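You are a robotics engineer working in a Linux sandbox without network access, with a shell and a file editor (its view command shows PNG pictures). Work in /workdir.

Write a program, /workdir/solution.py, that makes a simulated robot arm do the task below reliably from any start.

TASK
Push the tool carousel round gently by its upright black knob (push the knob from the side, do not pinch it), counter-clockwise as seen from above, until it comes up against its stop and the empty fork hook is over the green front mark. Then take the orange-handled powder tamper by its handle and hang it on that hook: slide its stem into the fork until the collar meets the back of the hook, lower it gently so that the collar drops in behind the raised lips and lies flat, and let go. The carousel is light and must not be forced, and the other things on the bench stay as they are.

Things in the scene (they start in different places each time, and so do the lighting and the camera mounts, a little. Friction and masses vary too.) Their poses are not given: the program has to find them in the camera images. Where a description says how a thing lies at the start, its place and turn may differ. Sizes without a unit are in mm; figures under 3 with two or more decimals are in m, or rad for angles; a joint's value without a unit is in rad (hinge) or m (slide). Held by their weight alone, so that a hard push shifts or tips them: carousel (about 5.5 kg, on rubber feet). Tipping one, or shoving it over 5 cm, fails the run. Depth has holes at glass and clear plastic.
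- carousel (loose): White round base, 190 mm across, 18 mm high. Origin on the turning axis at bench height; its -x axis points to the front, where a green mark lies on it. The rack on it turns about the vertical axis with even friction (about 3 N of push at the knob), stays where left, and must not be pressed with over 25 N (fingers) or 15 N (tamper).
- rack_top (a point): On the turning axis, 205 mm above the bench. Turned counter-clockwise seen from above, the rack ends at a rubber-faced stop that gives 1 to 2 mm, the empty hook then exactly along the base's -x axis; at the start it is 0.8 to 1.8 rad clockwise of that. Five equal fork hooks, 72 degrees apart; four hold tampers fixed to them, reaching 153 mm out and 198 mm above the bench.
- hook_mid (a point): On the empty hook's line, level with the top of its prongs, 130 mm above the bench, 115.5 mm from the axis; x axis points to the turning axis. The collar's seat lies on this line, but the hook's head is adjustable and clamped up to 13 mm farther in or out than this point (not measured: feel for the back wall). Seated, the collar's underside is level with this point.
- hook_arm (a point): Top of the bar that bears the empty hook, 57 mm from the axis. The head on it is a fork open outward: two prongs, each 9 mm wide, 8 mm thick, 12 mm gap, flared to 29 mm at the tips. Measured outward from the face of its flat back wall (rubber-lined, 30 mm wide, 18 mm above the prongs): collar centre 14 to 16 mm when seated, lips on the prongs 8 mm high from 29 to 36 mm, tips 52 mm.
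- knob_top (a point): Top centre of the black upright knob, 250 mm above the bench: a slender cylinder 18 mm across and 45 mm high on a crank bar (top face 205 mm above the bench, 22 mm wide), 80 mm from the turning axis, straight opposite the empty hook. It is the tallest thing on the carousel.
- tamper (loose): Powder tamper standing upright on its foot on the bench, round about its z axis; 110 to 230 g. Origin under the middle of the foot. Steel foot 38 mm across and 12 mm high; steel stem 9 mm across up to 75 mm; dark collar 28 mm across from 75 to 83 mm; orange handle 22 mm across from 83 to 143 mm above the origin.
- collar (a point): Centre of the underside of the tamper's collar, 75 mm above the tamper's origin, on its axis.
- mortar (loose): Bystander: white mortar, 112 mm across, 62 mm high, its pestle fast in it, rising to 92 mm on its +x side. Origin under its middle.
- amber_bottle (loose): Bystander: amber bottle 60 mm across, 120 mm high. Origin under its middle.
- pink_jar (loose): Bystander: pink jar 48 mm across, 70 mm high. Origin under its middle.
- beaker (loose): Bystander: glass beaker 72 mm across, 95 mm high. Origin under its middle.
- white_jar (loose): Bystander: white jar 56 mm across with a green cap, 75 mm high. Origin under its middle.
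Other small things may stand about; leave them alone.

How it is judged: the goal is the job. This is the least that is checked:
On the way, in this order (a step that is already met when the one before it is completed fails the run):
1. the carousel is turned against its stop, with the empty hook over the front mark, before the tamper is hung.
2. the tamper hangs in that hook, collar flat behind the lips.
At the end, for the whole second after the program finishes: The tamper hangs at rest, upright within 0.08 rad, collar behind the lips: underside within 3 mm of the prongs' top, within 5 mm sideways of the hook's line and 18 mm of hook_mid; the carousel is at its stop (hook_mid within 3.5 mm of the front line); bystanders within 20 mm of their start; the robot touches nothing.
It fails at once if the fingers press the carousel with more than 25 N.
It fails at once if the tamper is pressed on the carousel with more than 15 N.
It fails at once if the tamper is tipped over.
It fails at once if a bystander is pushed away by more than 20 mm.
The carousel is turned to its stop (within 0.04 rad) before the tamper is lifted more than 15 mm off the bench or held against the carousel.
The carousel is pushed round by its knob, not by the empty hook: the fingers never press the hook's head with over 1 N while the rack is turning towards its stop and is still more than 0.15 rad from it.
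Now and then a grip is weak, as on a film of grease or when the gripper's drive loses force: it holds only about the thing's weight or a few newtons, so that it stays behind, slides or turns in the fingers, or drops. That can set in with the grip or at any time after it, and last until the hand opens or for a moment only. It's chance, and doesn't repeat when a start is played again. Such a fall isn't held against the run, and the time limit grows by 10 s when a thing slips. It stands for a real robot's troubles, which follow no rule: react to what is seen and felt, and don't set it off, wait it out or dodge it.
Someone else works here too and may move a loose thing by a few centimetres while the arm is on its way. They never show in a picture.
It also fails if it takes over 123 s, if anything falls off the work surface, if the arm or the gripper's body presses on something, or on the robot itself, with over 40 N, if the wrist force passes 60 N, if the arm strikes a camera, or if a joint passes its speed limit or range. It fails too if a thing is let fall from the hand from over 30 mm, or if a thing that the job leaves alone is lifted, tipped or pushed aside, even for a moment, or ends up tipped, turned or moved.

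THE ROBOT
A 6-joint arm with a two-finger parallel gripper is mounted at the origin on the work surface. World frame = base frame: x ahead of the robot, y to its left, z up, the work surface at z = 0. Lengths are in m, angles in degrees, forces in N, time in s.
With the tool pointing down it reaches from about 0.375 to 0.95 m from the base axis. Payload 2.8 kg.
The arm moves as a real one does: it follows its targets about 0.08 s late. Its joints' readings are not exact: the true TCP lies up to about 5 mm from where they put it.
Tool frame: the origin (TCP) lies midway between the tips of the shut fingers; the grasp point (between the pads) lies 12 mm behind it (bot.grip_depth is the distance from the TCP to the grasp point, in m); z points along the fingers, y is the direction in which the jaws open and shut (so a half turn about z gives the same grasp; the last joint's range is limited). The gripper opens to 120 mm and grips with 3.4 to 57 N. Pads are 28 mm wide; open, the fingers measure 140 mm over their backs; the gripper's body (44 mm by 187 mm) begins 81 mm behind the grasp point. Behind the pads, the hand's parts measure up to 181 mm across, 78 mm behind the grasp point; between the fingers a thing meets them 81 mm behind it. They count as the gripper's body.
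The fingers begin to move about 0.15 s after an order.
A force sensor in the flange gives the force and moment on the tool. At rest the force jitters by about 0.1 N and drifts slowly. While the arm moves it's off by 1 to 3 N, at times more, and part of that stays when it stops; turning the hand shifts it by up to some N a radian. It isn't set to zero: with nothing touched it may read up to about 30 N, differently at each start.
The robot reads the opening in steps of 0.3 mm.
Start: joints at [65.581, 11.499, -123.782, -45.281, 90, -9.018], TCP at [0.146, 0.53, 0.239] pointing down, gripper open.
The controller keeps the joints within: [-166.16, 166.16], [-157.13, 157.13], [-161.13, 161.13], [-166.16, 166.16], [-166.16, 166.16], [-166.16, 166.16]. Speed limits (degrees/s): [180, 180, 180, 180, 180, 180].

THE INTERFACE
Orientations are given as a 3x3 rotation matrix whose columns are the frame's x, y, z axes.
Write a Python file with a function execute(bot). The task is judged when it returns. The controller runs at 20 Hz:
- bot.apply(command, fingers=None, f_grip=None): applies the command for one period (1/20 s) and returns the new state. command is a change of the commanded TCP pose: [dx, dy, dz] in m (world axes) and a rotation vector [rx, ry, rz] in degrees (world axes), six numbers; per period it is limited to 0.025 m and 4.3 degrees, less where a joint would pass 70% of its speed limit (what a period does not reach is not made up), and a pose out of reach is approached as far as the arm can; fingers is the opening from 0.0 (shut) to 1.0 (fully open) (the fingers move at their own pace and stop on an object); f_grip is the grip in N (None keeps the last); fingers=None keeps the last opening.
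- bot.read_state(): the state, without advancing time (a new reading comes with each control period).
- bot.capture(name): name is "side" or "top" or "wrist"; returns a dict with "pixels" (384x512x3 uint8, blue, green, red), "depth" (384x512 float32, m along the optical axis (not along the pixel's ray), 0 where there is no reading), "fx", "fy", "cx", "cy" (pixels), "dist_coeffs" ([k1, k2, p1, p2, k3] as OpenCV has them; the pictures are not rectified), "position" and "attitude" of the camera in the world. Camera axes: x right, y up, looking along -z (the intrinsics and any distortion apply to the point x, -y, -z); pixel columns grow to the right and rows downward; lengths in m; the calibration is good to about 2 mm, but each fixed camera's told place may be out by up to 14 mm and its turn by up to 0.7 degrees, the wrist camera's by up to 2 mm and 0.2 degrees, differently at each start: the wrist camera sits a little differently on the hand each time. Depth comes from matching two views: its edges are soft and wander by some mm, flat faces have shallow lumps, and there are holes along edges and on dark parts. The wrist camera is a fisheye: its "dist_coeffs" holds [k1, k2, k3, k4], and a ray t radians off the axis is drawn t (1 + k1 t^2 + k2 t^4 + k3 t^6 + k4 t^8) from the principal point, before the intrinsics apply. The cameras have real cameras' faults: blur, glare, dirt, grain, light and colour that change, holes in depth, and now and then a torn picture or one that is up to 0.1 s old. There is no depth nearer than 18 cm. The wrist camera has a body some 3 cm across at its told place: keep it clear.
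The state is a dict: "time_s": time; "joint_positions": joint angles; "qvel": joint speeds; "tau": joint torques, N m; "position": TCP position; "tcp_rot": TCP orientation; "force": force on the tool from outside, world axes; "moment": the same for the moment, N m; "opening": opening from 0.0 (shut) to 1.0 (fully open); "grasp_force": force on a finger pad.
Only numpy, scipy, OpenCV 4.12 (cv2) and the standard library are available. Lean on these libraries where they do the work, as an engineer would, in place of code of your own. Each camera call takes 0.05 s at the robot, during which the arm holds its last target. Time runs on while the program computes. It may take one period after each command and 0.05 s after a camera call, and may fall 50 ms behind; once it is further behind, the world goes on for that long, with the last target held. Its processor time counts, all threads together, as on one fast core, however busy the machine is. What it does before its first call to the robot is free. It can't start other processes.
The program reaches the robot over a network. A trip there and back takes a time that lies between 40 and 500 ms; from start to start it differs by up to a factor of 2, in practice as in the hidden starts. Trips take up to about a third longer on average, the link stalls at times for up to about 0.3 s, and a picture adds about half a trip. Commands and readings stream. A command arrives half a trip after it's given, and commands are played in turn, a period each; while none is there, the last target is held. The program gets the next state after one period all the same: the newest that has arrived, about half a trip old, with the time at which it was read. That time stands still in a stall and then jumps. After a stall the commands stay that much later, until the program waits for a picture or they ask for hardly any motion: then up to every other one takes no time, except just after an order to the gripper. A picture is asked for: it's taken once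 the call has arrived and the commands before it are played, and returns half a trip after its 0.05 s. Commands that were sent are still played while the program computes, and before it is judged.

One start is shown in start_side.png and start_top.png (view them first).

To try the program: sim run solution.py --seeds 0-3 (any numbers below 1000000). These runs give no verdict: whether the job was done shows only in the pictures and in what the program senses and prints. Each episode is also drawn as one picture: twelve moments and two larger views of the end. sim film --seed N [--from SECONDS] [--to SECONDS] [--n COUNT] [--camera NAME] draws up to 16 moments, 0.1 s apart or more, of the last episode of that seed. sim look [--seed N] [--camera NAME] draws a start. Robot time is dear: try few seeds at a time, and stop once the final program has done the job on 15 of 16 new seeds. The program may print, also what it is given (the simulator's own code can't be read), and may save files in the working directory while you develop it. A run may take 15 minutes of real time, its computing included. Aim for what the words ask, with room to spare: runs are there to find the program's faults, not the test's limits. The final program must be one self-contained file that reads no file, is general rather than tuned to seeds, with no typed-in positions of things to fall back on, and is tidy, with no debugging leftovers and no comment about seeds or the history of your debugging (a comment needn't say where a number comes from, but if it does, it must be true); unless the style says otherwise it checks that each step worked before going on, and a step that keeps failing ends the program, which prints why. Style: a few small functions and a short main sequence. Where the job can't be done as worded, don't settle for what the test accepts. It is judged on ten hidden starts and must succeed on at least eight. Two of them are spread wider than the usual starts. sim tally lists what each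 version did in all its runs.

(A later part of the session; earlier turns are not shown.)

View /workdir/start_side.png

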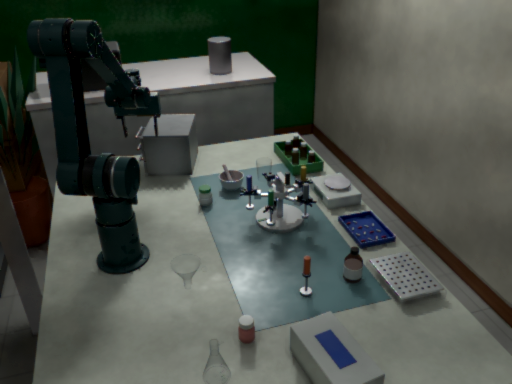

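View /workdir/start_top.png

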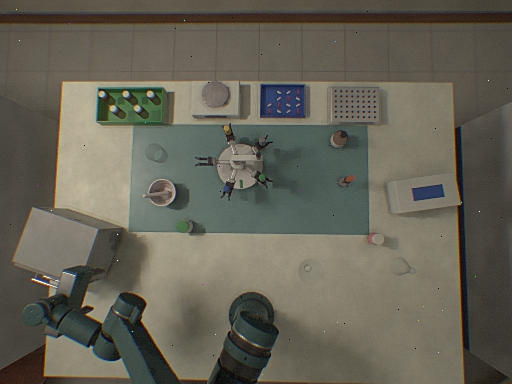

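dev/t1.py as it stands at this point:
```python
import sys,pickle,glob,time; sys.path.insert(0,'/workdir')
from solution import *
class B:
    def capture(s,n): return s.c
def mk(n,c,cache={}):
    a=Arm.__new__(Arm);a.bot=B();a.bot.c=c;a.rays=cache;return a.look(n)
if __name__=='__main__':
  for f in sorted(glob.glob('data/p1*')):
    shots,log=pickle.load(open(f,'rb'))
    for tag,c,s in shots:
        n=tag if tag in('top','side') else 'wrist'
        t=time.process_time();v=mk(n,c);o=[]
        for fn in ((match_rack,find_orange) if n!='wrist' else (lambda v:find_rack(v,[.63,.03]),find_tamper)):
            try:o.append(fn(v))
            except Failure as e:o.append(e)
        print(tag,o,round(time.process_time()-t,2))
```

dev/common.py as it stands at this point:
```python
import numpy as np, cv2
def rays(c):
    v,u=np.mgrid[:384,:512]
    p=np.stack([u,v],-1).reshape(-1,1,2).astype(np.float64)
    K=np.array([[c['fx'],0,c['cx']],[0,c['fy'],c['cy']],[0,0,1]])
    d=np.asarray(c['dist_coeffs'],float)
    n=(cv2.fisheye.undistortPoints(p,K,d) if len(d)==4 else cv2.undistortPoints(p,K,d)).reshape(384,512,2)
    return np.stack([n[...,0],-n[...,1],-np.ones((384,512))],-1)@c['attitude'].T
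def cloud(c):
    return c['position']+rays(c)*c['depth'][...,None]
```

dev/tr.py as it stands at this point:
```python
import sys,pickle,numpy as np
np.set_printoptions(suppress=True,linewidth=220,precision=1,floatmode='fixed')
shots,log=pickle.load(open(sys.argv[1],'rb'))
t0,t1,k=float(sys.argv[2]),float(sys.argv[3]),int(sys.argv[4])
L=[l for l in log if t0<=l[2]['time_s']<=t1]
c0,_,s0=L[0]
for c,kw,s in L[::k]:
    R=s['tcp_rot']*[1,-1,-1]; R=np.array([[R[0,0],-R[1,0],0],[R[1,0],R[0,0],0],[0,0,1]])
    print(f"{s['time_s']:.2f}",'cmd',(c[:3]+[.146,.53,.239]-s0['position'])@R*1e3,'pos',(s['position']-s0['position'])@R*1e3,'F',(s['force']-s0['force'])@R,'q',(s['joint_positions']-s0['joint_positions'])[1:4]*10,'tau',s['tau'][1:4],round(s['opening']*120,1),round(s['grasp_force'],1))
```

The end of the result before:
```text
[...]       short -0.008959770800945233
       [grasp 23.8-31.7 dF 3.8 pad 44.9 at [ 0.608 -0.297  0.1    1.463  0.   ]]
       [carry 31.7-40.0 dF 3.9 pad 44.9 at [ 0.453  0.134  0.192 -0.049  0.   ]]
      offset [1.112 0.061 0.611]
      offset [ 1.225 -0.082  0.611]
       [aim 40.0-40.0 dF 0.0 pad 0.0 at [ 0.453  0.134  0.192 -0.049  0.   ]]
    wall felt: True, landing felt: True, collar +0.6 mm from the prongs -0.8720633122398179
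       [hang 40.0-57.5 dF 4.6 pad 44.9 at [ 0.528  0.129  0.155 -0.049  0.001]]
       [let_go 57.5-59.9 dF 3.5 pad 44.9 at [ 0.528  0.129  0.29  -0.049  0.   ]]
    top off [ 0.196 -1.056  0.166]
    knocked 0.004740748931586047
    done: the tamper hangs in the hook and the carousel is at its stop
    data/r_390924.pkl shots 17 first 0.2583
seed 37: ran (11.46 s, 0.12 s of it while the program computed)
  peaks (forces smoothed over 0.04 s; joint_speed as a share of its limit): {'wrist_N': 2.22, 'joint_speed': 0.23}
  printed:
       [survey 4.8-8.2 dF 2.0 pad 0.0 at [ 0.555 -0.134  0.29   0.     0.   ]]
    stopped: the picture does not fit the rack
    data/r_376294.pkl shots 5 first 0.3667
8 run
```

```bash
cd /workdir; python3 - <<'E'
import sys,pickle; sys.path.insert(0,'/workdir/dev')
from t1 import *
np.set_printoptions(precision=3,suppress=True)
rows=[]
for f,idx in (('data/r_377284.pkl',(7,8,9,10)),('data/r_392219.pkl',(1,2,7,8)),('data/r_376294.pkl',(1,2,3,4))):
    shots,log=pickle.load(open(f,'rb'));R=[];Q=[]
    rack=match_rack(mk(*shots[0][:2]))
    for i in idx:
        n,c,s=shots[i];v=mk(n,c)
        try:
            r=match_rack(v,rack.centre,.25);print(f,i,r);print(handle_tops(v,fixed_handles(r))-np.c_[fixed_handles(r),np.zeros(4)],len(find_rack_and_mark(v,r)[1]))
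        except Failure as e: print(e)
        from common import cloud
        P=cloud(c);h=cv2.applyColorMap(np.clip((P[...,2]+.02)/.3*255,0,255).astype(np.uint8),cv2.COLORMAP_TURBO);h[c['depth']==0]=0
        R.append(cv2.resize(np.vstack([c['pixels'][90:280,140:380],h[90:280,140:380]]),None,fx=1.7,fy=1.7,interpolation=cv2.INTER_CUBIC))
    rows.append(np.hstack(R))
cv2.imwrite('/tmp/m.png',np.vstack(rows))
E
```

View /tmp/m.png

```bash
cd /workdir; python3 dev/tr.py data/r_371886.pkl 44 58.5 5 | cut -c1-98; echo; python3 dev/tr.py data/r_365666.pkl 35 51.5 6 | cut -c1-98; echo; python3 dev/tr.py data/r_388693.pkl 62 70.8 5 | cut -c1-98; python3 -c "
import pickle,numpy as np
np.set_printoptions(precision=3,suppress=True)
s,l=pickle.load(open('data/r_365666.pkl','rb'))
for c,k,x in l[::10]:
    if 33<x['time_s']<43: print(x['time_s'],x['position'],x['joint_positions'])"
```

```text
data/r_377284.pkl 7 Rack(centre=array([ 0.661, -0.056]), angle=np.float64(1.9896753472735358), dz=0.0)
[[-0.    -0.001  0.196]
 [-0.001 -0.     0.194]
 [-0.002  0.     0.194]
 [-0.004 -0.001  0.195]] 14
data/r_377284.pkl 8 Rack(centre=array([ 0.661, -0.061]), angle=np.float64(1.9896753472735358), dz=0.0)
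[[ 0.004  0.001  0.196]
 [ 0.003  0.003  0.195]
 [ 0.     0.003  0.196]
 [-0.     0.001  0.196]] 0
data/r_377284.pkl 9 Rack(centre=array([ 0.661, -0.057]), angle=np.float64(1.9896753472735358), dz=0.0)
[[ 0.001 -0.002  0.196]
 [ 0.    -0.     0.195]
 [-0.001 -0.     0.195]
 [-0.003 -0.002  0.196]] 0
data/r_377284.pkl 10 Rack(centre=array([ 0.662, -0.056]), angle=np.float64(1.9896753472735358), dz=0.0)
cannot see a hanging handle
data/r_392219.pkl 1 Rack(centre=array([0.674, 0.054]), angle=np.float64(1.7802358370342162), dz=0.0)
[[ 0.003 -0.002  0.195]
 [ 0.003  0.001  0.193]
 [ 0.001  0.001  0.193]
 [-0.002  0.001  0.194]] 35
data/r_392219.pkl 2 Rack(centre=array([0.673, 0.055]), angle=np.float64(1.7802358370342162), dz=0.0)
[[ 0.005 -0.007  0.196]
 [ 0.006 -0.005  0.195]
 [ 0.004 -0.003  0.195]
 [ 0.002 -0.004  0.195]] 16
data/r_392219.pkl 7 Rack(centre=array([0.678, 0.054]), angle=np.float64(3.036872898470133), dz=0.0)
cannot see a hanging handle
data/r_392219.pkl 8 Rack(centre=array([0.681, 0.055]), angle=np.float64(3.036872898470133), dz=0.0)
cannot see a hanging handle
data/r_376294.pkl 1 Rack(centre=array([ 0.635, -0.057]), angle=np.float64(1.7802358370342162), dz=0.0)
[[ 0.001  0.006  0.193]
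 [-0.002  0.005  0.192]
 [-0.003  0.001  0.192]
 [ 0.    -0.     0.193]] 13
data/r_376294.pkl 2 Rack(centre=array([ 0.636, -0.054]), angle=np.float64(1.7802358370342162), dz=0.0)
the picture does not fit the rack
data/r_376294.pkl 3 Rack(centre=array([ 0.637, -0.055]), angle=np.float64(1.7802358370342162), dz=0.0)
the picture does not fit the rack
data/r_376294.pkl 4 Rack(centre=array([ 0.636, -0.053]), angle=np.float64(1.7802358370342162), dz=0.0)
the picture does not fit the rack
```

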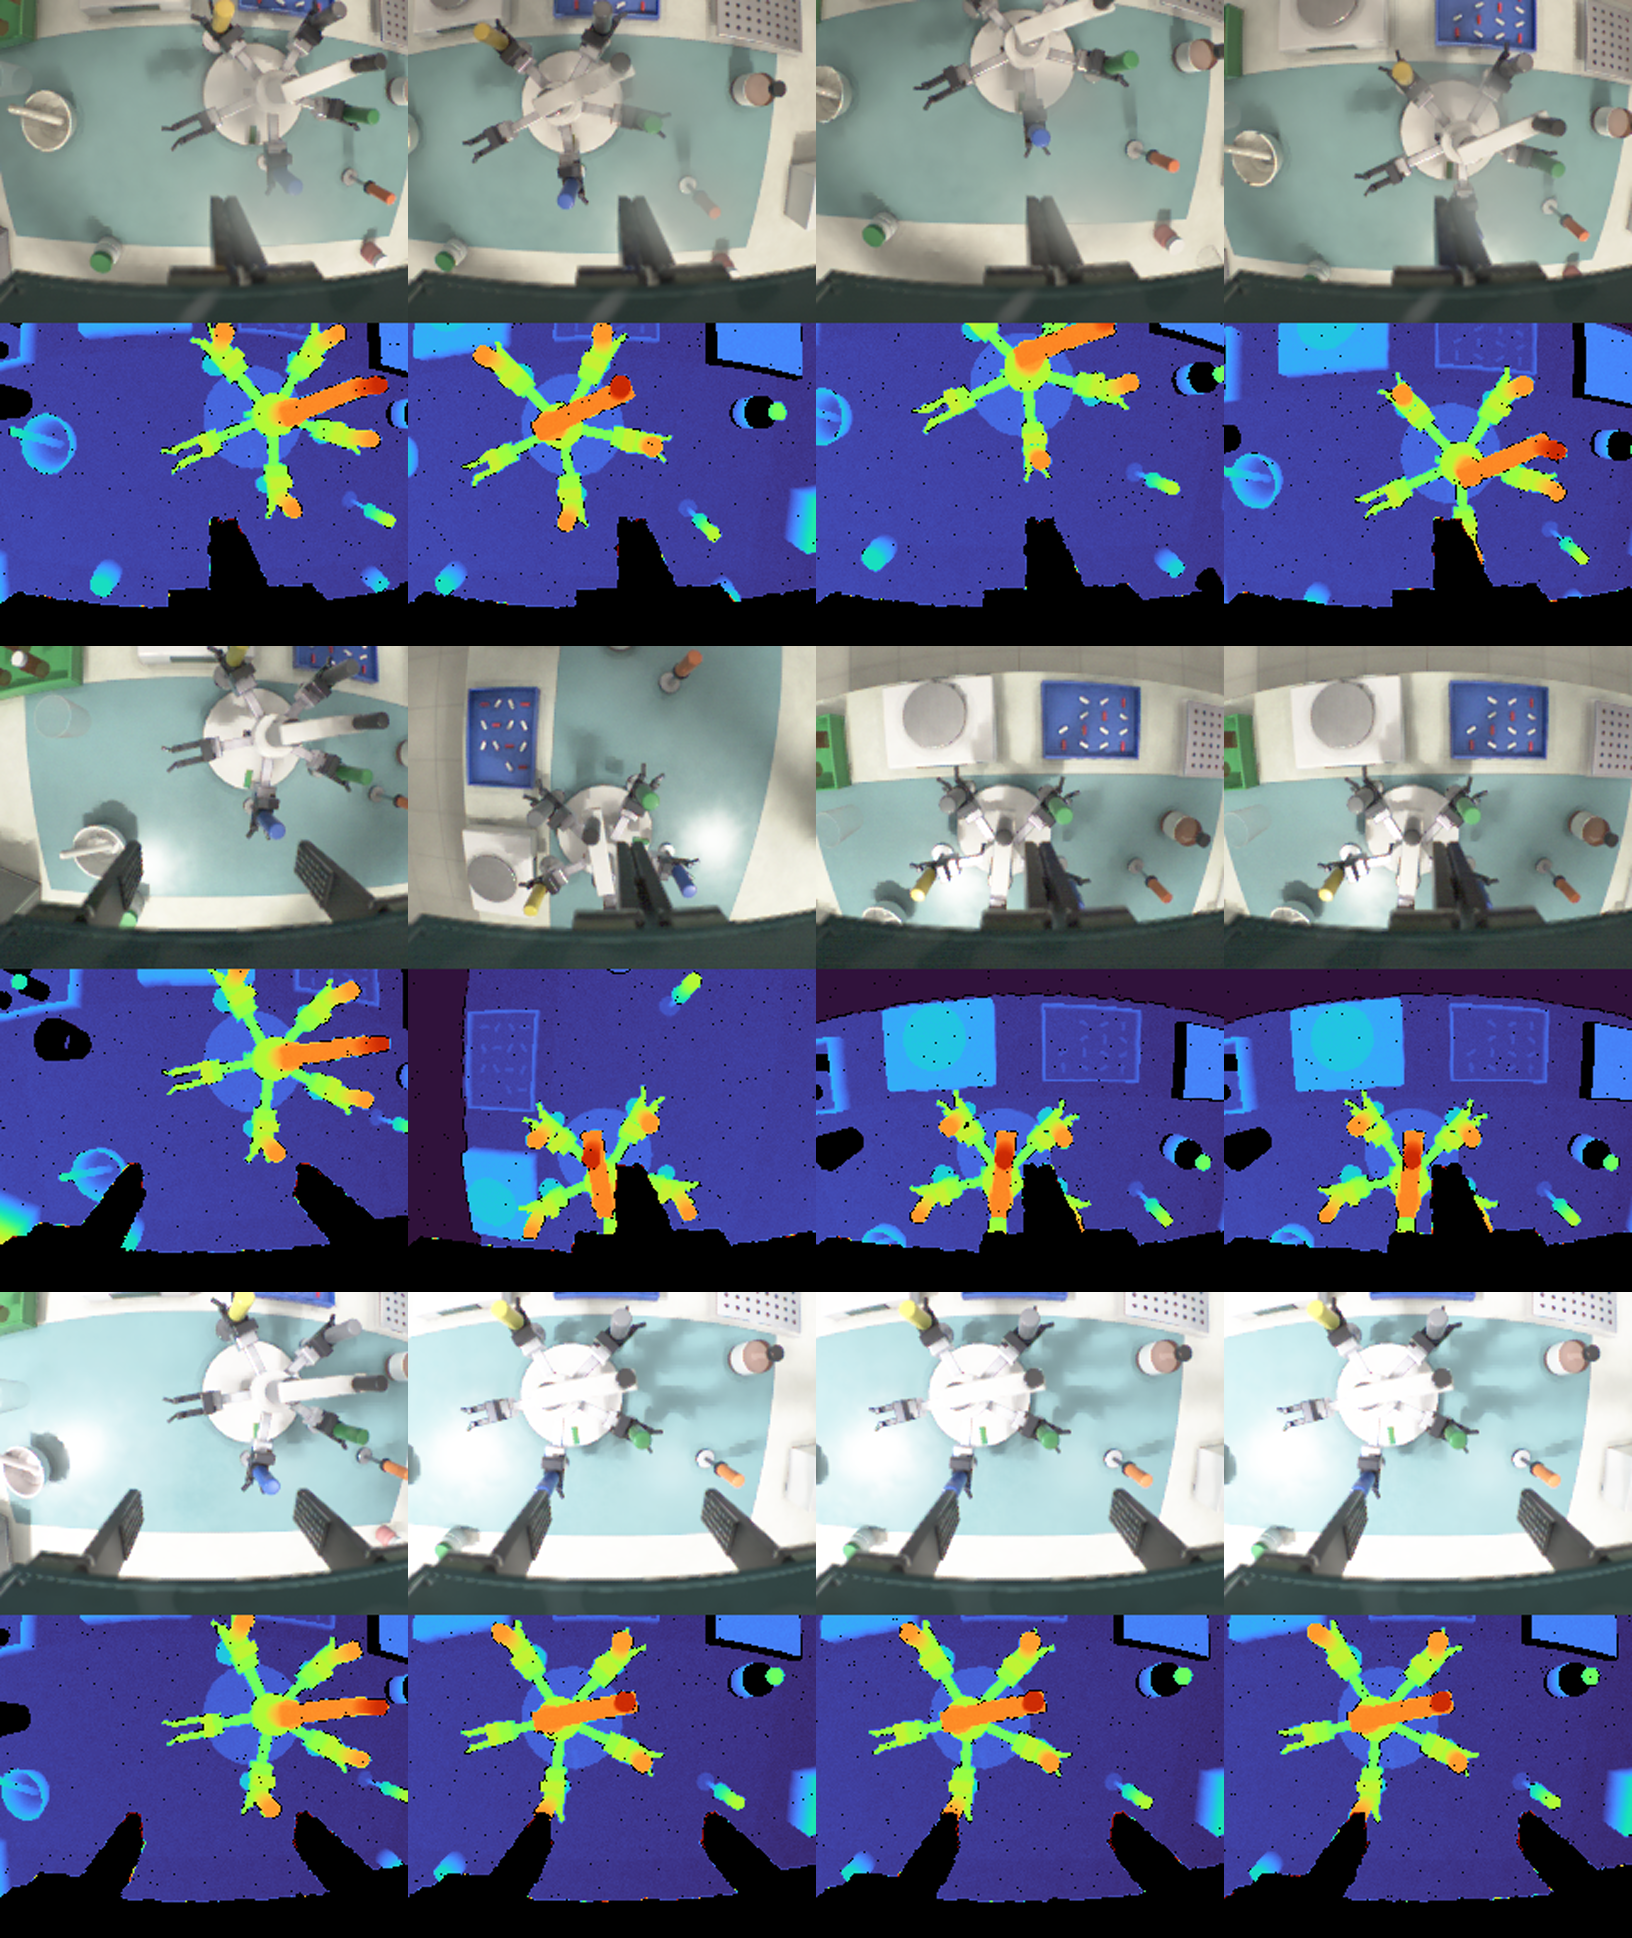

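```text
44.01 cmd [ 0.9 -0.4  0.7] pos [0.0 0.0 0.0] F [0.0 0.0 0.0] q [0.0 0.0 0.0] tau [-9.3 21.3 -1.6] 
44.26 cmd [ 1.4 -0.4  0.7] pos [0.7 0.0 0.2] F [ 0.4 -0.1 -0.1] q [0.4 0.9 0.2] tau [-9.3 21.2 -1.
44.46 cmd [ 1.8 -0.4  0.7] pos [ 1.1 -0.0  0.2] F [-0.3  0.1  0.2] q [0.7 1.5 0.5] tau [-9.3 21.3 
44.77 cmd [ 2.3 -0.4  0.7] pos [ 1.7 -0.0  0.2] F [-0.2  0.1 -0.1] q [1.3 2.5 0.9] tau [-9.5 21.2 
44.95 cmd [ 2.7 -0.4  0.7] pos [ 1.9 -0.0  0.2] F [-0.0 -0.2  0.1] q [1.4 2.8 1.1] tau [-9.1 21.5 
45.27 cmd [ 3.2 -0.4  0.7] pos [ 2.5 -0.0  0.1] F [-0.9  0.2  0.7] q [2.0 3.9 1.7] tau [-9.4 21.5 
45.51 cmd [ 3.0 -0.4  0.7] pos [ 2.7 -0.1  0.0] F [-2.1  0.3  1.5] q [2.3 4.4 2.1] tau [-9.2 22.1 
45.77 cmd [ 1.9 -0.4  0.7] pos [ 2.8 -0.1 -0.3] F [-2.9  0.6  1.3] q [2.7 5.0 3.1] tau [-11.5  22.
46.02 cmd [ 1.6 -0.4  0.7] pos [ 2.6 -0.1 -0.9] F [0.8 0.4 1.3] q [2.7 7.0 8.5] tau [-29.0  20.8  
46.26 cmd [ 1.6 -0.4  0.7] pos [ 1.2 -0.0 -2.2] F [ 2.4 -0.6 -0.2] q [ 2.6  7.9 14.0] tau [-45.3  
46.52 cmd [ 1.6 -0.4  0.7] pos [ 1.3 -0.0 -0.6] F [ 1.2 -0.3 -0.6] q [ 0.4  7.7 14.6] tau [-44.1  
46.74 cmd [ 1.6 -0.4  0.7] pos [ 1.5 -0.1 -0.1] F [ 0.5 -0.0 -0.5] q [-0.1  7.7 14.6] tau [-44.3  
47.02 cmd [ 1.6 -0.4  0.6] pos [ 1.5 -0.1  0.0] F [ 0.8  0.0 -0.8] q [-0.2  7.7 14.6] tau [-44.3  
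47.12 cmd [ 1.6 -0.4  0.3] pos [ 1.5 -0.1  0.1] F [ 0.9 -0.0 -0.7] q [-0.3  7.7 14.6] tau [-44.4  
47.49 cmd [ 1.7 -0.4  0.0] pos [ 1.5 -0.1  0.1] F [ 1.1  0.3 -1.0] q [-0.3  7.7 14.6] tau [-40.8  
47.74 cmd [ 1.7 -0.4 -0.3] pos [ 2.0 -0.1  0.4] F [ 0.4  0.4 -0.5] q [-0.3  8.2 14.7] tau [-35.0  
48.02 cmd [ 1.7 -0.4 -0.7] pos [ 2.3 -0.1  0.6] F [0.3 1.1 0.1] q [-0.3  8.9 15.5] tau [-24.5  21.
48.27 cmd [ 1.8 -0.4 -1.1] pos [ 2.4 -0.1  0.6] F [0.3 0.7 0.1] q [-0.3  9.3 16.3] tau [-11.2  21.
48.51 cmd [ 1.8 -0.4 -1.3] pos [ 2.5 -0.1 -0.1] F [1.0 1.4 0.9] q [ 0.8 10.0 16.7] tau [-9.4 20.7 
48.77 cmd [ 1.8 -0.4 -1.7] pos [ 1.9 -0.1 -1.5] F [1.7 1.2 0.6] q [ 2.1 10.0 17.4] tau [-9.5 21.3 
49.01 cmd [ 1.9 -0.4 -2.1] pos [ 1.8 -0.1 -2.1] F [0.8 1.3 0.8] q [ 2.6 10.5 18.3] tau [-9.1 20.9 
49.27 cmd [ 1.9 -0.4 -2.4] pos [ 1.9 -0.2 -2.4] F [1.0 1.5 0.7] q [ 3.1 11.0 18.8] tau [-9.1 21.0 
49.45 cmd [ 1.9 -0.4 -2.8] pos [ 2.0 -0.2 -2.7] F [0.9 1.6 0.9] q [ 3.5 11.3 19.2] tau [-9.2 21.0 
49.77 cmd [ 2.0 -0.4 -3.2] pos [ 2.1 -0.2 -3.1] F [0.9 1.6 0.9] q [ 4.1 11.9 20.0] tau [-9.1 20.9 
49.98 cmd [ 1.9 -0.4 -3.1] pos [ 2.1 -0.2 -3.4] F [0.9 1.5 1.1] q [ 4.5 12.3 20.5] tau [-9.1 20.9 
50.27 cmd [ 1.5 -0.4 -0.5] pos [ 2.2 -0.1 -3.8] F [1.0 1.2 1.2] q [ 5.1 12.8 21.1] tau [-10.1  19.
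50.51 cmd [ 1.3 -0.4  0.7] pos [ 2.5 -0.1 -3.4] F [ 0.8  1.7 -0.8] q [ 5.2 11.7 17.6] tau [-28.9  
50.74 cmd [ 1.3 -0.4  0.7] pos [ 2.0  0.0 -2.8] F [ 1.4  0.3 -0.6] q [5.2 6.3 6.0] tau [-45.5   4.
51.01 cmd [ 1.3 -0.4  0.7] pos [ 1.4  0.3 -0.8] F [ 1.1 -1.8 -0.5] q [2.3 3.0 1.6] tau [-43.7   4.
51.27 cmd [ 1.3 -0.4  0.7] pos [1.4 0.2 0.1] F [ 1.3 -1.8 -0.5] q [1.1 2.2 0.9] tau [-43.8   4.7  
51.52 cmd [ 1.3 -0.4  0.7] pos [1.4 0.1 0.2] F [ 0.9 -1.5 -0.9] q [1.0 2.0 0.7] tau [-43.9   4.7  
51.77 cmd [ 1.3 -0.4  0.7] pos [1.3 0.1 0.2] F [ 1.1 -1.1 -0.6] q [0.9 1.9 0.7] tau [-44.0   4.7  
52.02 cmd [ 1.8 -0.4  0.7] pos [1.3 0.0 0.2] F [ 1.5 -0.8 -0.8] q [0.9 1.9 0.6] tau [-44.0   4.7  
52.20 cmd [ 2.3 -0.4  0.7] pos [1.3 0.0 0.2] F [ 1.2 -1.1 -0.9] q [0.9 1.9 0.6] tau [-42.3   6.0  
52.52 cmd [ 2.8 -0.4  0.7] pos [1.3 0.0 0.2] F [ 1.3 -1.0 -1.0] q [0.9 1.9 0.6] tau [-34.2  13.2  
52.77 cmd [ 3.3 -0.4  0.7] pos [1.3 0.1 0.2] F [ 1.4 -1.1 -0.8] q [0.9 1.9 0.6] tau [-25.3  21.2  
52.98 cmd [ 3.8 -0.4  0.7] pos [ 2.5 -0.0  1.0] F [-0.9 -0.1 -0.1] q [1.0 3.3 1.0] tau [-15.7  22.
53.23 cmd [ 2.8 -0.4  0.7] pos [ 2.9 -0.1  1.1] F [-3.6  0.6 -1.0] q [1.1 3.9 1.6] tau [-7.2 24.1 
53.52 cmd [ 1.5 -0.4  0.7] pos [ 2.9 -0.1  0.8] F [-3.9  0.7  1.4] q [1.2 4.8 3.4] tau [-18.2  23.
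53.76 cmd [ 1.5 -0.4  0.7] pos [ 2.7 -0.1  0.1] F [0.2 0.1 1.3] q [1.2 7.0 9.4] tau [-33.0  21.2  
54.02 cmd [ 1.5 -0.4  0.7] pos [ 1.9 -0.2 -0.7] F [1.5 1.1 0.5] q [ 1.2  7.9 13.2] tau [-44.5  19.
54.20 cmd [ 1.5 -0.4  0.7] pos [ 1.5 -0.2 -0.7] F [ 1.5  1.2 -0.7] q [ 0.8  7.7 14.0] tau [-43.7  
54.52 cmd [ 1.5 -0.4  0.7] pos [ 1.5 -0.2 -0.6] F [ 1.8  1.5 -0.9] q [ 0.7  7.7 14.1] tau [-44.3  
54.76 cmd [ 1.5 -0.4  0.3] pos [ 1.5 -0.2 -0.6] F [ 1.8  1.5 -0.8] q [ 0.7  7.7 14.1] tau [-44.2  
54.99 cmd [ 1.5 -0.4 -0.0] pos [ 1.5 -0.2 -0.6] F [ 1.7  1.5 -1.1] q [ 0.7  7.7 14.1] tau [-41.9  
55.26 cmd [ 1.6 -0.4 -0.4] pos [ 1.4 -0.2 -0.7] F [2.1 1.0 0.1] q [ 0.7  7.8 14.6] tau [-37.9  22.
55.51 cmd [ 1.6 -0.4 -0.8] pos [ 1.6 -0.3 -0.7] F [1.2 1.6 0.1] q [ 0.7  8.4 15.6] tau [-34.7  21.
55.76 cmd [ 1.6 -0.4 -1.2] pos [ 1.7 -0.3 -0.7] F [0.9 1.7 0.4] q [ 0.7  8.8 16.3] tau [-31.9  21.
56.01 cmd [ 1.7 -0.4 -1.5] pos [ 1.7 -0.3 -0.7] F [0.3 2.0 0.4] q [ 0.7  9.2 17.1] tau [-28.0  21.
56.27 cmd [ 1.7 -0.4 -1.9] pos [ 1.8 -0.3 -0.7] F [0.4 2.4 0.5] q [ 0.7  9.6 17.8] tau [-24.7  21.
56.50 cmd [ 1.7 -0.4 -2.3] pos [ 1.8 -0.4 -0.7] F [-0.0  2.4  0.7] q [ 0.7  9.9 18.4] tau [-21.7  
56.77 cmd [ 1.8 -0.4 -2.7] pos [ 1.9 -0.4 -0.7] F [0.0 2.2 0.4] q [ 0.7 10.3 19.2] tau [-18.6  21.
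57.01 cmd [ 1.8 -0.4 -3.0] pos [ 2.0 -0.4 -0.7] F [-0.2  2.6  0.3] q [ 0.7 10.7 20.0] tau [-14.6  
57.27 cmd [ 1.9 -0.4 -3.4] pos [ 2.1 -0.4 -0.7] F [-0.2  2.6 -0.0] q [ 0.7 11.1 20.7] tau [-11.2  
57.51 cmd [ 1.9 -0.4 -3.8] pos [ 2.2 -0.4 -0.7] F [-0.0  2.8  0.1] q [ 0.7 11.5 21.4] tau [-8.1 22
57.77 cmd [ 1.9 -0.4 -4.2] pos [ 2.4 -0.5 -0.9] F [0.0 2.8 0.5] q [ 1.2 12.1 21.8] tau [-9.8 21.8 
58.02 cmd [ 2.0 -0.4 -4.5] pos [ 2.7 -0.5 -1.2] F [0.3 3.3 0.7] q [ 1.7 12.7 22.3] tau [-9.3 21.7 
58.23 cmd [ 2.0 -0.4 -4.5] pos [ 2.8 -0.5 -1.4] F [0.3 3.2 0.9] q [ 2.1 13.1 22.7] tau [-9.2 21.6 

35.03 cmd [23.8 34.1 -0.4] pos [0.0 0.0 0.0] F [0.0 0.0 0.0] q [0.0 0.0 0.0] tau [-36.0   4.4  -7.
35.33 cmd [37.8 77.4 -0.4] pos [18.5 37.6  0.2] F [ 1.3 -0.8  0.4] q [-38.7 -42.2  -3.9] tau [-33.
35.62 cmd [ 35.6 124.6  -0.4] pos [25.3 81.9  1.1] F [ 0.3  0.3 -0.7] q [-81.0 -82.0  -3.9] tau [-
35.92 cmd [ 12.0 169.8  -0.4] pos [ 19.1 122.1   2.6] F [ 1.6  0.5 -0.2] q [-120.1 -112.6    0.7] 
36.22 cmd [-16.0 209.7  -0.4] pos [-10.6 162.7   2.4] F [-0.4 -0.4 -0.1] q [-178.5 -149.4   22.3] 
36.53 cmd [-46.9 237.9  -0.4] pos [-42.5 201.1   3.7] F [-0.9  0.0 -1.5] q [-230.9 -169.4   55.7] 
36.83 cmd [-73.4 253.6  -0.4] pos [-67.3 228.0   6.5] F [0.4 0.1 0.1] q [-251.2 -169.5   76.7] tau
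37.13 cmd [-92.0 258.9  -0.4] pos [-86.9 243.6   6.6] F [-0.1 -0.9 -0.5] q [-251.7 -169.6   77.1] 
37.43 cmd [-104.9  255.5   -0.4] pos [-103.3  252.0    3.1] F [ 0.3  0.6 -0.1] q [-244.7 -169.5   
37.74 cmd [-108.3  254.1   -0.4] pos [-105.5  254.4    2.8] F [ 0.2  0.2 -0.1] q [-237.8 -166.3   
38.69 cmd [-107.2  254.0   -1.0] pos [-104.6  254.6    3.1] F [ 0.2  0.6 -0.4] q [-236.9 -165.4   
39.00 cmd [-95.8 253.2  -8.2] pos [-101.9  254.8    3.1] F [ 0.1  0.3 -0.5] q [-229.9 -165.4   64.
39.28 cmd [-80.8 251.9 -17.8] pos [-90.3 254.7  -0.8] F [-1.0  1.2  0.4] q [-187.1 -165.3   12.3] 
39.61 cmd [-72.9 251.2 -22.6] pos [-72.6 254.1 -10.3] F [ 0.2  0.7 -0.1] q [-112.0 -165.2  -75.0] 
39.88 cmd [-69.1 251.2 -22.6] pos [-65.7 253.6 -16.8] F [0.1 0.8 0.2] q [ -73.6 -166.5 -119.2] tau
40.21 cmd [-61.2 251.1 -22.6] pos [-67.6 252.1 -18.9] F [ 0.5  1.1 -0.4] q [ -69.5 -168.0 -122.0] 
40.50 cmd [-50.2 251.0 -22.6] pos [-59.1 251.8 -18.7] F [ 0.3  0.7 -0.6] q [ -57.5 -156.8 -123.4] 
40.80 cmd [-39.3 251.0 -22.6] pos [-47.4 251.5 -18.3] F [ 0.3  0.4 -0.1] q [ -42.1 -141.0 -123.7] 
41.08 cmd [-31.5 251.0 -22.6] pos [-36.5 251.1 -17.9] F [ 0.2  0.8 -0.2] q [ -28.2 -126.3 -123.7] 
41.38 cmd [-29.4 250.9 -22.6] pos [-27.7 250.8 -17.4] F [0.2 0.7 0.3] q [ -17.4 -114.2 -123.7] tau
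41.72 cmd [-29.0 251.0 -22.6] pos [-23.8 251.6 -17.7] F [-0.2  0.9 -0.0] q [ -12.5 -108.5 -122.1] 
42.00 cmd [-28.9 251.0 -22.6] pos [-23.9 251.8 -17.8] F [0.2 0.5 1.1] q [ -12.6 -108.4 -121.5] tau
42.30 cmd [-28.8 251.0 -22.6] pos [-23.9 251.8 -17.9] F [0.3 0.2 1.2] q [ -12.6 -108.4 -121.2] tau
42.61 cmd [-28.2 251.0 -22.6] pos [-24.0 251.8 -18.0] F [0.1 0.6 1.4] q [ -12.6 -108.4 -121.0] tau
42.90 cmd [-27.6 251.0 -22.6] pos [-23.2 251.8 -17.9] F [-1.0  0.7  3.3] q [ -11.8 -107.4 -121.0] 
43.19 cmd [-27.0 251.0 -22.6] pos [-22.5 251.8 -17.8] F [-1.2  0.7  4.2] q [ -11.0 -106.5 -121.1] 
43.48 cmd [-26.8 251.0 -22.6] pos [-22.0 251.8 -17.8] F [-1.5  0.9  5.6] q [ -10.4 -105.7 -120.8] 
43.81 cmd [-27.9 251.0 -22.6] pos [-21.5 251.8 -17.9] F [-2.6  1.0  9.0] q [ -10.1 -104.5 -119.3] 
44.04 cmd [-28.2 251.1 -22.6] pos [-21.0 251.8 -18.1] F [-5.0  0.4 18.7] q [ -10.5 -101.5 -112.9] 
44.38 cmd [-28.2 251.1 -22.6] pos [-21.1 251.9 -18.0] F [-1.8  0.7 16.3] q [ -12.0  -99.9 -107.8] 
44.70 cmd [-28.2 251.1 -22.6] pos [-21.1 251.9 -18.0] F [-2.3  0.8 16.1] q [ -12.0  -99.9 -107.8] 
44.99 cmd [-28.2 251.1 -22.9] pos [-21.1 251.9 -18.0] F [-2.0  0.5 16.0] q [ -12.0  -99.9 -107.8] 
45.28 cmd [-28.2 251.1 -23.4] pos [-21.1 251.9 -18.0] F [-2.2  0.7 16.3] q [ -12.0  -99.9 -107.8] 
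45.62 cmd [-28.1 251.1 -23.8] pos [-20.9 251.9 -18.0] F [-4.1  0.8 17.6] q [ -12.0  -99.4 -107.0] 
45.86 cmd [-28.1 251.1 -24.1] pos [-20.9 251.9 -18.0] F [-4.9  0.7 17.9] q [ -12.0  -99.2 -106.6] 
46.20 cmd [-28.4 251.1 -23.1] pos [-20.7 251.9 -18.0] F [-4.6  0.7 17.8] q [ -12.0  -98.9 -106.2] 
46.51 cmd [-28.6 251.1 -22.6] pos [-20.7 251.8 -17.6] F [1.2 0.4 3.9] q [ -11.5 -100.7 -111.0] tau
46.79 cmd [-28.6 251.0 -22.6] pos [-22.8 251.8 -17.9] F [1.7 0.6 4.5] q [ -11.5 -106.2 -119.5] tau
47.07 cmd [-28.6 251.0 -22.6] pos [-23.4 251.8 -18.1] F [1.5 0.6 5.5] q [ -11.6 -107.4 -120.8] tau
47.41 cmd [-28.5 251.0 -22.6] pos [-23.8 251.8 -18.3] F [1.5 0.8 6.2] q [ -11.6 -107.8 -121.0] tau
47.71 cmd [-27.9 251.0 -22.6] pos [-23.9 251.8 -18.3] F [1.7 0.7 6.1] q [ -11.6 -107.9 -121.0] tau
47.97 cmd [-27.3 251.0 -22.6] pos [-23.9 251.8 -18.3] F [1.7 0.6 6.2] q [ -11.6 -107.9 -121.0] tau
48.31 cmd [-26.7 251.0 -22.6] pos [-23.9 251.8 -18.3] F [1.6 0.5 6.3] q [ -11.6 -107.9 -121.0] tau
48.58 cmd [-26.3 251.0 -22.6] pos [-22.8 251.8 -18.0] F [-0.9  0.8  6.3] q [ -11.0 -106.6 -120.7] 
48.92 cmd [-28.4 251.0 -22.6] pos [-22.0 251.8 -17.9] F [-1.6  0.4  7.0] q [ -10.2 -105.5 -120.7] 
49.20 cmd [-29.3 251.1 -22.6] pos [-22.1 251.8 -18.0] F [-0.2  0.6 11.0] q [ -11.4 -103.6 -114.9] 
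49.48 cmd [-29.4 251.1 -22.6] pos [-22.9 251.9 -18.1] F [1.8 0.8 8.8] q [ -13.4 -103.1 -110.3] tau
49.79 cmd [-29.4 251.1 -22.6] pos [-22.9 251.9 -18.1] F [1.6 0.5 8.8] q [ -13.4 -103.1 -110.3] tau
50.11 cmd [-29.3 251.1 -22.8] pos [-22.9 251.9 -18.1] F [1.5 0.3 8.8] q [ -13.4 -103.1 -110.3] tau
50.39 cmd [-29.3 251.1 -23.3] pos [-22.9 251.9 -18.1] F [1.5 0.5 8.8] q [ -13.4 -103.1 -110.3] tau
50.67 cmd [-29.2 251.1 -23.7] pos [-22.7 251.9 -18.1] F [0.7 0.7 9.7] q [ -13.4 -102.7 -109.7] tau
50.98 cmd [-29.2 251.1 -24.2] pos [-22.6 251.9 -18.1] F [-0.4  0.9 10.1] q [ -13.4 -102.4 -109.1] 
51.32 cmd [-29.2 251.1 -24.5] pos [-22.5 251.9 -18.1] F [-0.9  0.7 10.9] q [ -13.4 -102.0 -108.6] 

62.00 cmd [ 0.5 -0.3  0.5] pos [0.0 0.0 0.0] F [0.0 0.0 0.0] q [0.0 0.0 0.0] tau [-12.5  22.1  -1.
62.27 cmd [ 1.0 -0.3  0.5] pos [ 0.5 -0.0  0.0] F [-0.4 -0.0  0.1] q [0.4 0.8 0.4] tau [-12.5  22.
62.48 cmd [ 1.5 -0.3  0.5] pos [ 0.7 -0.0 -0.1] F [-1.2  0.7  0.3] q [0.7 1.2 0.8] tau [-12.4  22.
62.76 cmd [ 1.4 -0.3  0.5] pos [ 0.9 -0.1 -0.4] F [-2.8  0.9  0.7] q [1.2 1.9 1.4] tau [-12.5  23.
63.02 cmd [ 0.0 -0.3  0.5] pos [ 1.1 -0.1 -0.5] F [-4.1  0.6  1.1] q [1.5 2.5 2.1] tau [-14.3  24.
63.26 cmd [-0.3 -0.3  0.5] pos [ 0.9 -0.0 -0.9] F [-1.2 -0.3  0.8] q [1.5 4.1 6.2] tau [-28.8  22.
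63.52 cmd [-0.3 -0.3  0.5] pos [-0.3  0.0 -2.0] F [ 0.9 -0.9 -0.2] q [ 1.5  5.1 11.0] tau [-48.5  
63.76 cmd [-0.3 -0.3  0.5] pos [-0.1  0.0 -0.7] F [ 1.0 -0.5 -0.5] q [-0.0  5.0 11.5] tau [-47.0  
64.03 cmd [-0.3 -0.3  0.5] pos [ 0.1 -0.0  0.1] F [ 0.5 -0.2 -1.0] q [-0.8  5.0 11.5] tau [-47.4  
64.26 cmd [-0.3 -0.3  0.5] pos [ 0.1 -0.0  0.2] F [ 0.7 -0.1 -0.9] q [-1.0  5.0 11.6] tau [-47.5  
64.52 cmd [-0.3 -0.3  0.1] pos [ 0.1 -0.0  0.2] F [ 1.0  0.1 -1.0] q [-1.0  5.0 11.6] tau [-47.5  
64.78 cmd [-0.3 -0.3 -0.2] pos [ 0.0 -0.1  0.2] F [ 0.9  0.5 -0.6] q [-1.0  5.0 11.6] tau [-43.7  
65.01 cmd [-0.2 -0.3 -0.6] pos [-0.2 -0.1  0.0] F [ 1.2  0.9 -0.3] q [-1.0  5.0 12.4] tau [-36.9  
65.28 cmd [-0.2 -0.3 -1.0] pos [-0.5  0.0 -0.2] F [ 1.3  0.1 -0.9] q [-1.0  5.0 12.9] tau [-25.6  
65.53 cmd [-0.2 -0.3 -1.4] pos [-0.2 -0.0 -0.1] F [ 0.7  0.5 -1.1] q [-1.0  5.7 13.8] tau [-11.7  
65.72 cmd [-0.1 -0.3 -1.7] pos [ 0.3 -0.1 -0.7] F [0.6 0.8 0.0] q [ 0.2  6.5 13.7] tau [-12.6  22.
66.02 cmd [-0.1 -0.3 -2.1] pos [-0.0 -0.1 -2.0] F [ 1.0  0.8 -0.3] q [ 1.6  7.1 14.6] tau [-12.4  
66.27 cmd [-0.1 -0.3 -2.5] pos [-0.0 -0.1 -2.5] F [ 1.0  0.5 -0.3] q [ 2.2  7.5 15.1] tau [-12.5  
66.50 cmd [-0.0 -0.3 -2.9] pos [ 0.0 -0.1 -2.9] F [ 1.0  0.7 -0.1] q [ 2.7  7.9 15.6] tau [-12.5  
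66.77 cmd [ 0.0 -0.3 -3.2] pos [ 0.1 -0.1 -3.2] F [1.0 0.4 0.0] q [ 3.2  8.4 16.2] tau [-12.6  22.
67.02 cmd [ 0.0 -0.3 -3.6] pos [ 0.1 -0.1 -3.6] F [ 1.2  0.5 -0.0] q [ 3.7  8.8 16.7] tau [-12.7  
67.27 cmd [ 0.1 -0.3 -4.0] pos [ 0.1 -0.1 -4.0] F [1.3 0.4 0.2] q [ 4.2  9.3 17.3] tau [-12.6  22.
67.52 cmd [ 0.1 -0.3 -4.4] pos [ 0.2 -0.1 -4.4] F [1.2 0.2 0.4] q [ 4.6  9.7 17.8] tau [-12.7  22.
67.76 cmd [ 0.1 -0.3 -4.7] pos [ 0.2 -0.1 -4.8] F [1.0 0.5 0.2] q [ 5.1 10.1 18.3] tau [-12.7  22.
67.97 cmd [ 0.2 -0.3 -5.1] pos [ 0.2 -0.1 -5.0] F [0.9 0.5 0.4] q [ 5.5 10.5 18.8] tau [-12.9  22.
68.26 cmd [ 0.2 -0.3 -5.5] pos [ 0.3 -0.1 -5.5] F [0.8 0.4 0.4] q [ 6.1 11.0 19.4] tau [-12.7  22.
68.53 cmd [ 0.3 -0.3 -5.9] pos [ 0.3 -0.1 -5.9] F [1.0 0.6 0.3] q [ 6.6 11.5 20.0] tau [-12.8  22.
68.73 cmd [ 0.3 -0.3 -6.2] pos [ 0.3 -0.1 -6.2] F [1.0 0.6 0.7] q [ 7.0 11.9 20.5] tau [-12.8  22.
68.96 cmd [ 0.3 -0.3 -6.6] pos [ 0.4 -0.1 -6.5] F [1.2 0.5 0.7] q [ 7.5 12.2 20.9] tau [-12.8  22.
69.24 cmd [ 0.4 -0.3 -7.0] pos [ 0.4 -0.1 -6.9] F [1.1 0.3 0.6] q [ 8.0 12.7 21.5] tau [-12.6  22.
69.52 cmd [ 0.4 -0.3 -7.4] pos [ 0.4 -0.1 -7.3] F [0.9 0.6 0.5] q [ 8.5 13.2 22.1] tau [-12.6  22.
69.76 cmd [ 0.4 -0.3 -7.7] pos [ 0.5 -0.1 -7.7] F [1.1 0.6 0.7] q [ 9.1 13.7 22.7] tau [-12.9  22.
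70.03 cmd [ 0.5 -0.3 -8.1] pos [ 0.5 -0.1 -8.1] F [0.7 0.6 0.9] q [ 9.6 14.2 23.3] tau [-12.9  22.
70.26 cmd [ 0.5 -0.3 -8.3] pos [ 0.5 -0.1 -8.5] F [0.9 0.3 0.6] q [10.0 14.5 23.8] tau [-13.0  22.
70.52 cmd [ 0.5 -0.3 -8.3] pos [ 0.6 -0.1 -8.8] F [0.6 0.5 0.7] q [10.4 14.9 24.2] tau [-13.1  22.
70.76 cmd [ 0.5 -0.3 -8.3] pos [ 0.9 -1.6 -7.9] F [ 1.4 -1.5  1.6] q [10.3 15.7 23.7] tau [-13.1  
33.4333 [ 0.465 -0.26   0.193] [ -38.462   15.604 -129.116  -54.743   89.986 -126.953]
33.9333 [ 0.459 -0.251  0.192] [ -38.183   14.592 -130.572  -55.066   89.983 -123.924]
34.4083 [ 0.442 -0.216  0.193] [ -36.12    11.282 -135.392  -56.664   89.984 -114.009]
34.9333 [ 0.414 -0.16   0.193] [ -32.299    5.686 -142.676  -58.409   89.984  -96.882]
35.425 [ 0.382 -0.097  0.193] [ -26.837   -0.818 -149.751  -59.047   89.985  -76.585]
35.925 [ 0.353 -0.037  0.196] [ -20.013   -7.569 -155.407  -58.581   90.013  -55.223]
36.425 [0.31  0.017 0.196] [ -12.934  -17.092 -160.873  -54.531   89.982  -33.935]
36.8417 [0.295 0.063 0.2  ] [  -4.588  -20.695 -161.1    -50.972   89.989  -16.177]
37.4333 [0.285 0.095 0.196] [   1.855  -20.027 -161.096  -50.942   89.99    -2.701]
37.9333 [0.286 0.099 0.196] [   2.573  -19.273 -160.72   -51.175   90.061   -1.214]
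39.1083 [0.294 0.1   0.195] [   2.622  -16.995 -160.677  -54.121   90.07    -1.214]
39.6083 [0.318 0.101 0.183] [   2.617   -6.756 -160.665  -66.146   90.095   -1.309]
40.1167 [0.324 0.1   0.176] [   2.324   -2.745 -160.939  -70.844   90.138   -1.53 ]
40.6083 [0.336 0.1   0.175] [   2.274   -0.76  -159.274  -71.006   90.135   -1.535]
41.0833 [0.355 0.101 0.175] [   2.274    1.625 -156.776  -71.021   90.136   -1.51 ]
41.6 [0.368 0.102 0.176] [   2.352    3.137 -155.054  -70.967   90.137   -1.389]
42.1083 [0.367 0.102 0.175] [   2.429    3.183 -154.988  -70.786   90.129   -1.38 ]
42.6083 [0.367 0.102 0.175] [   2.429    3.184 -154.986  -70.751   90.132   -1.378]
```

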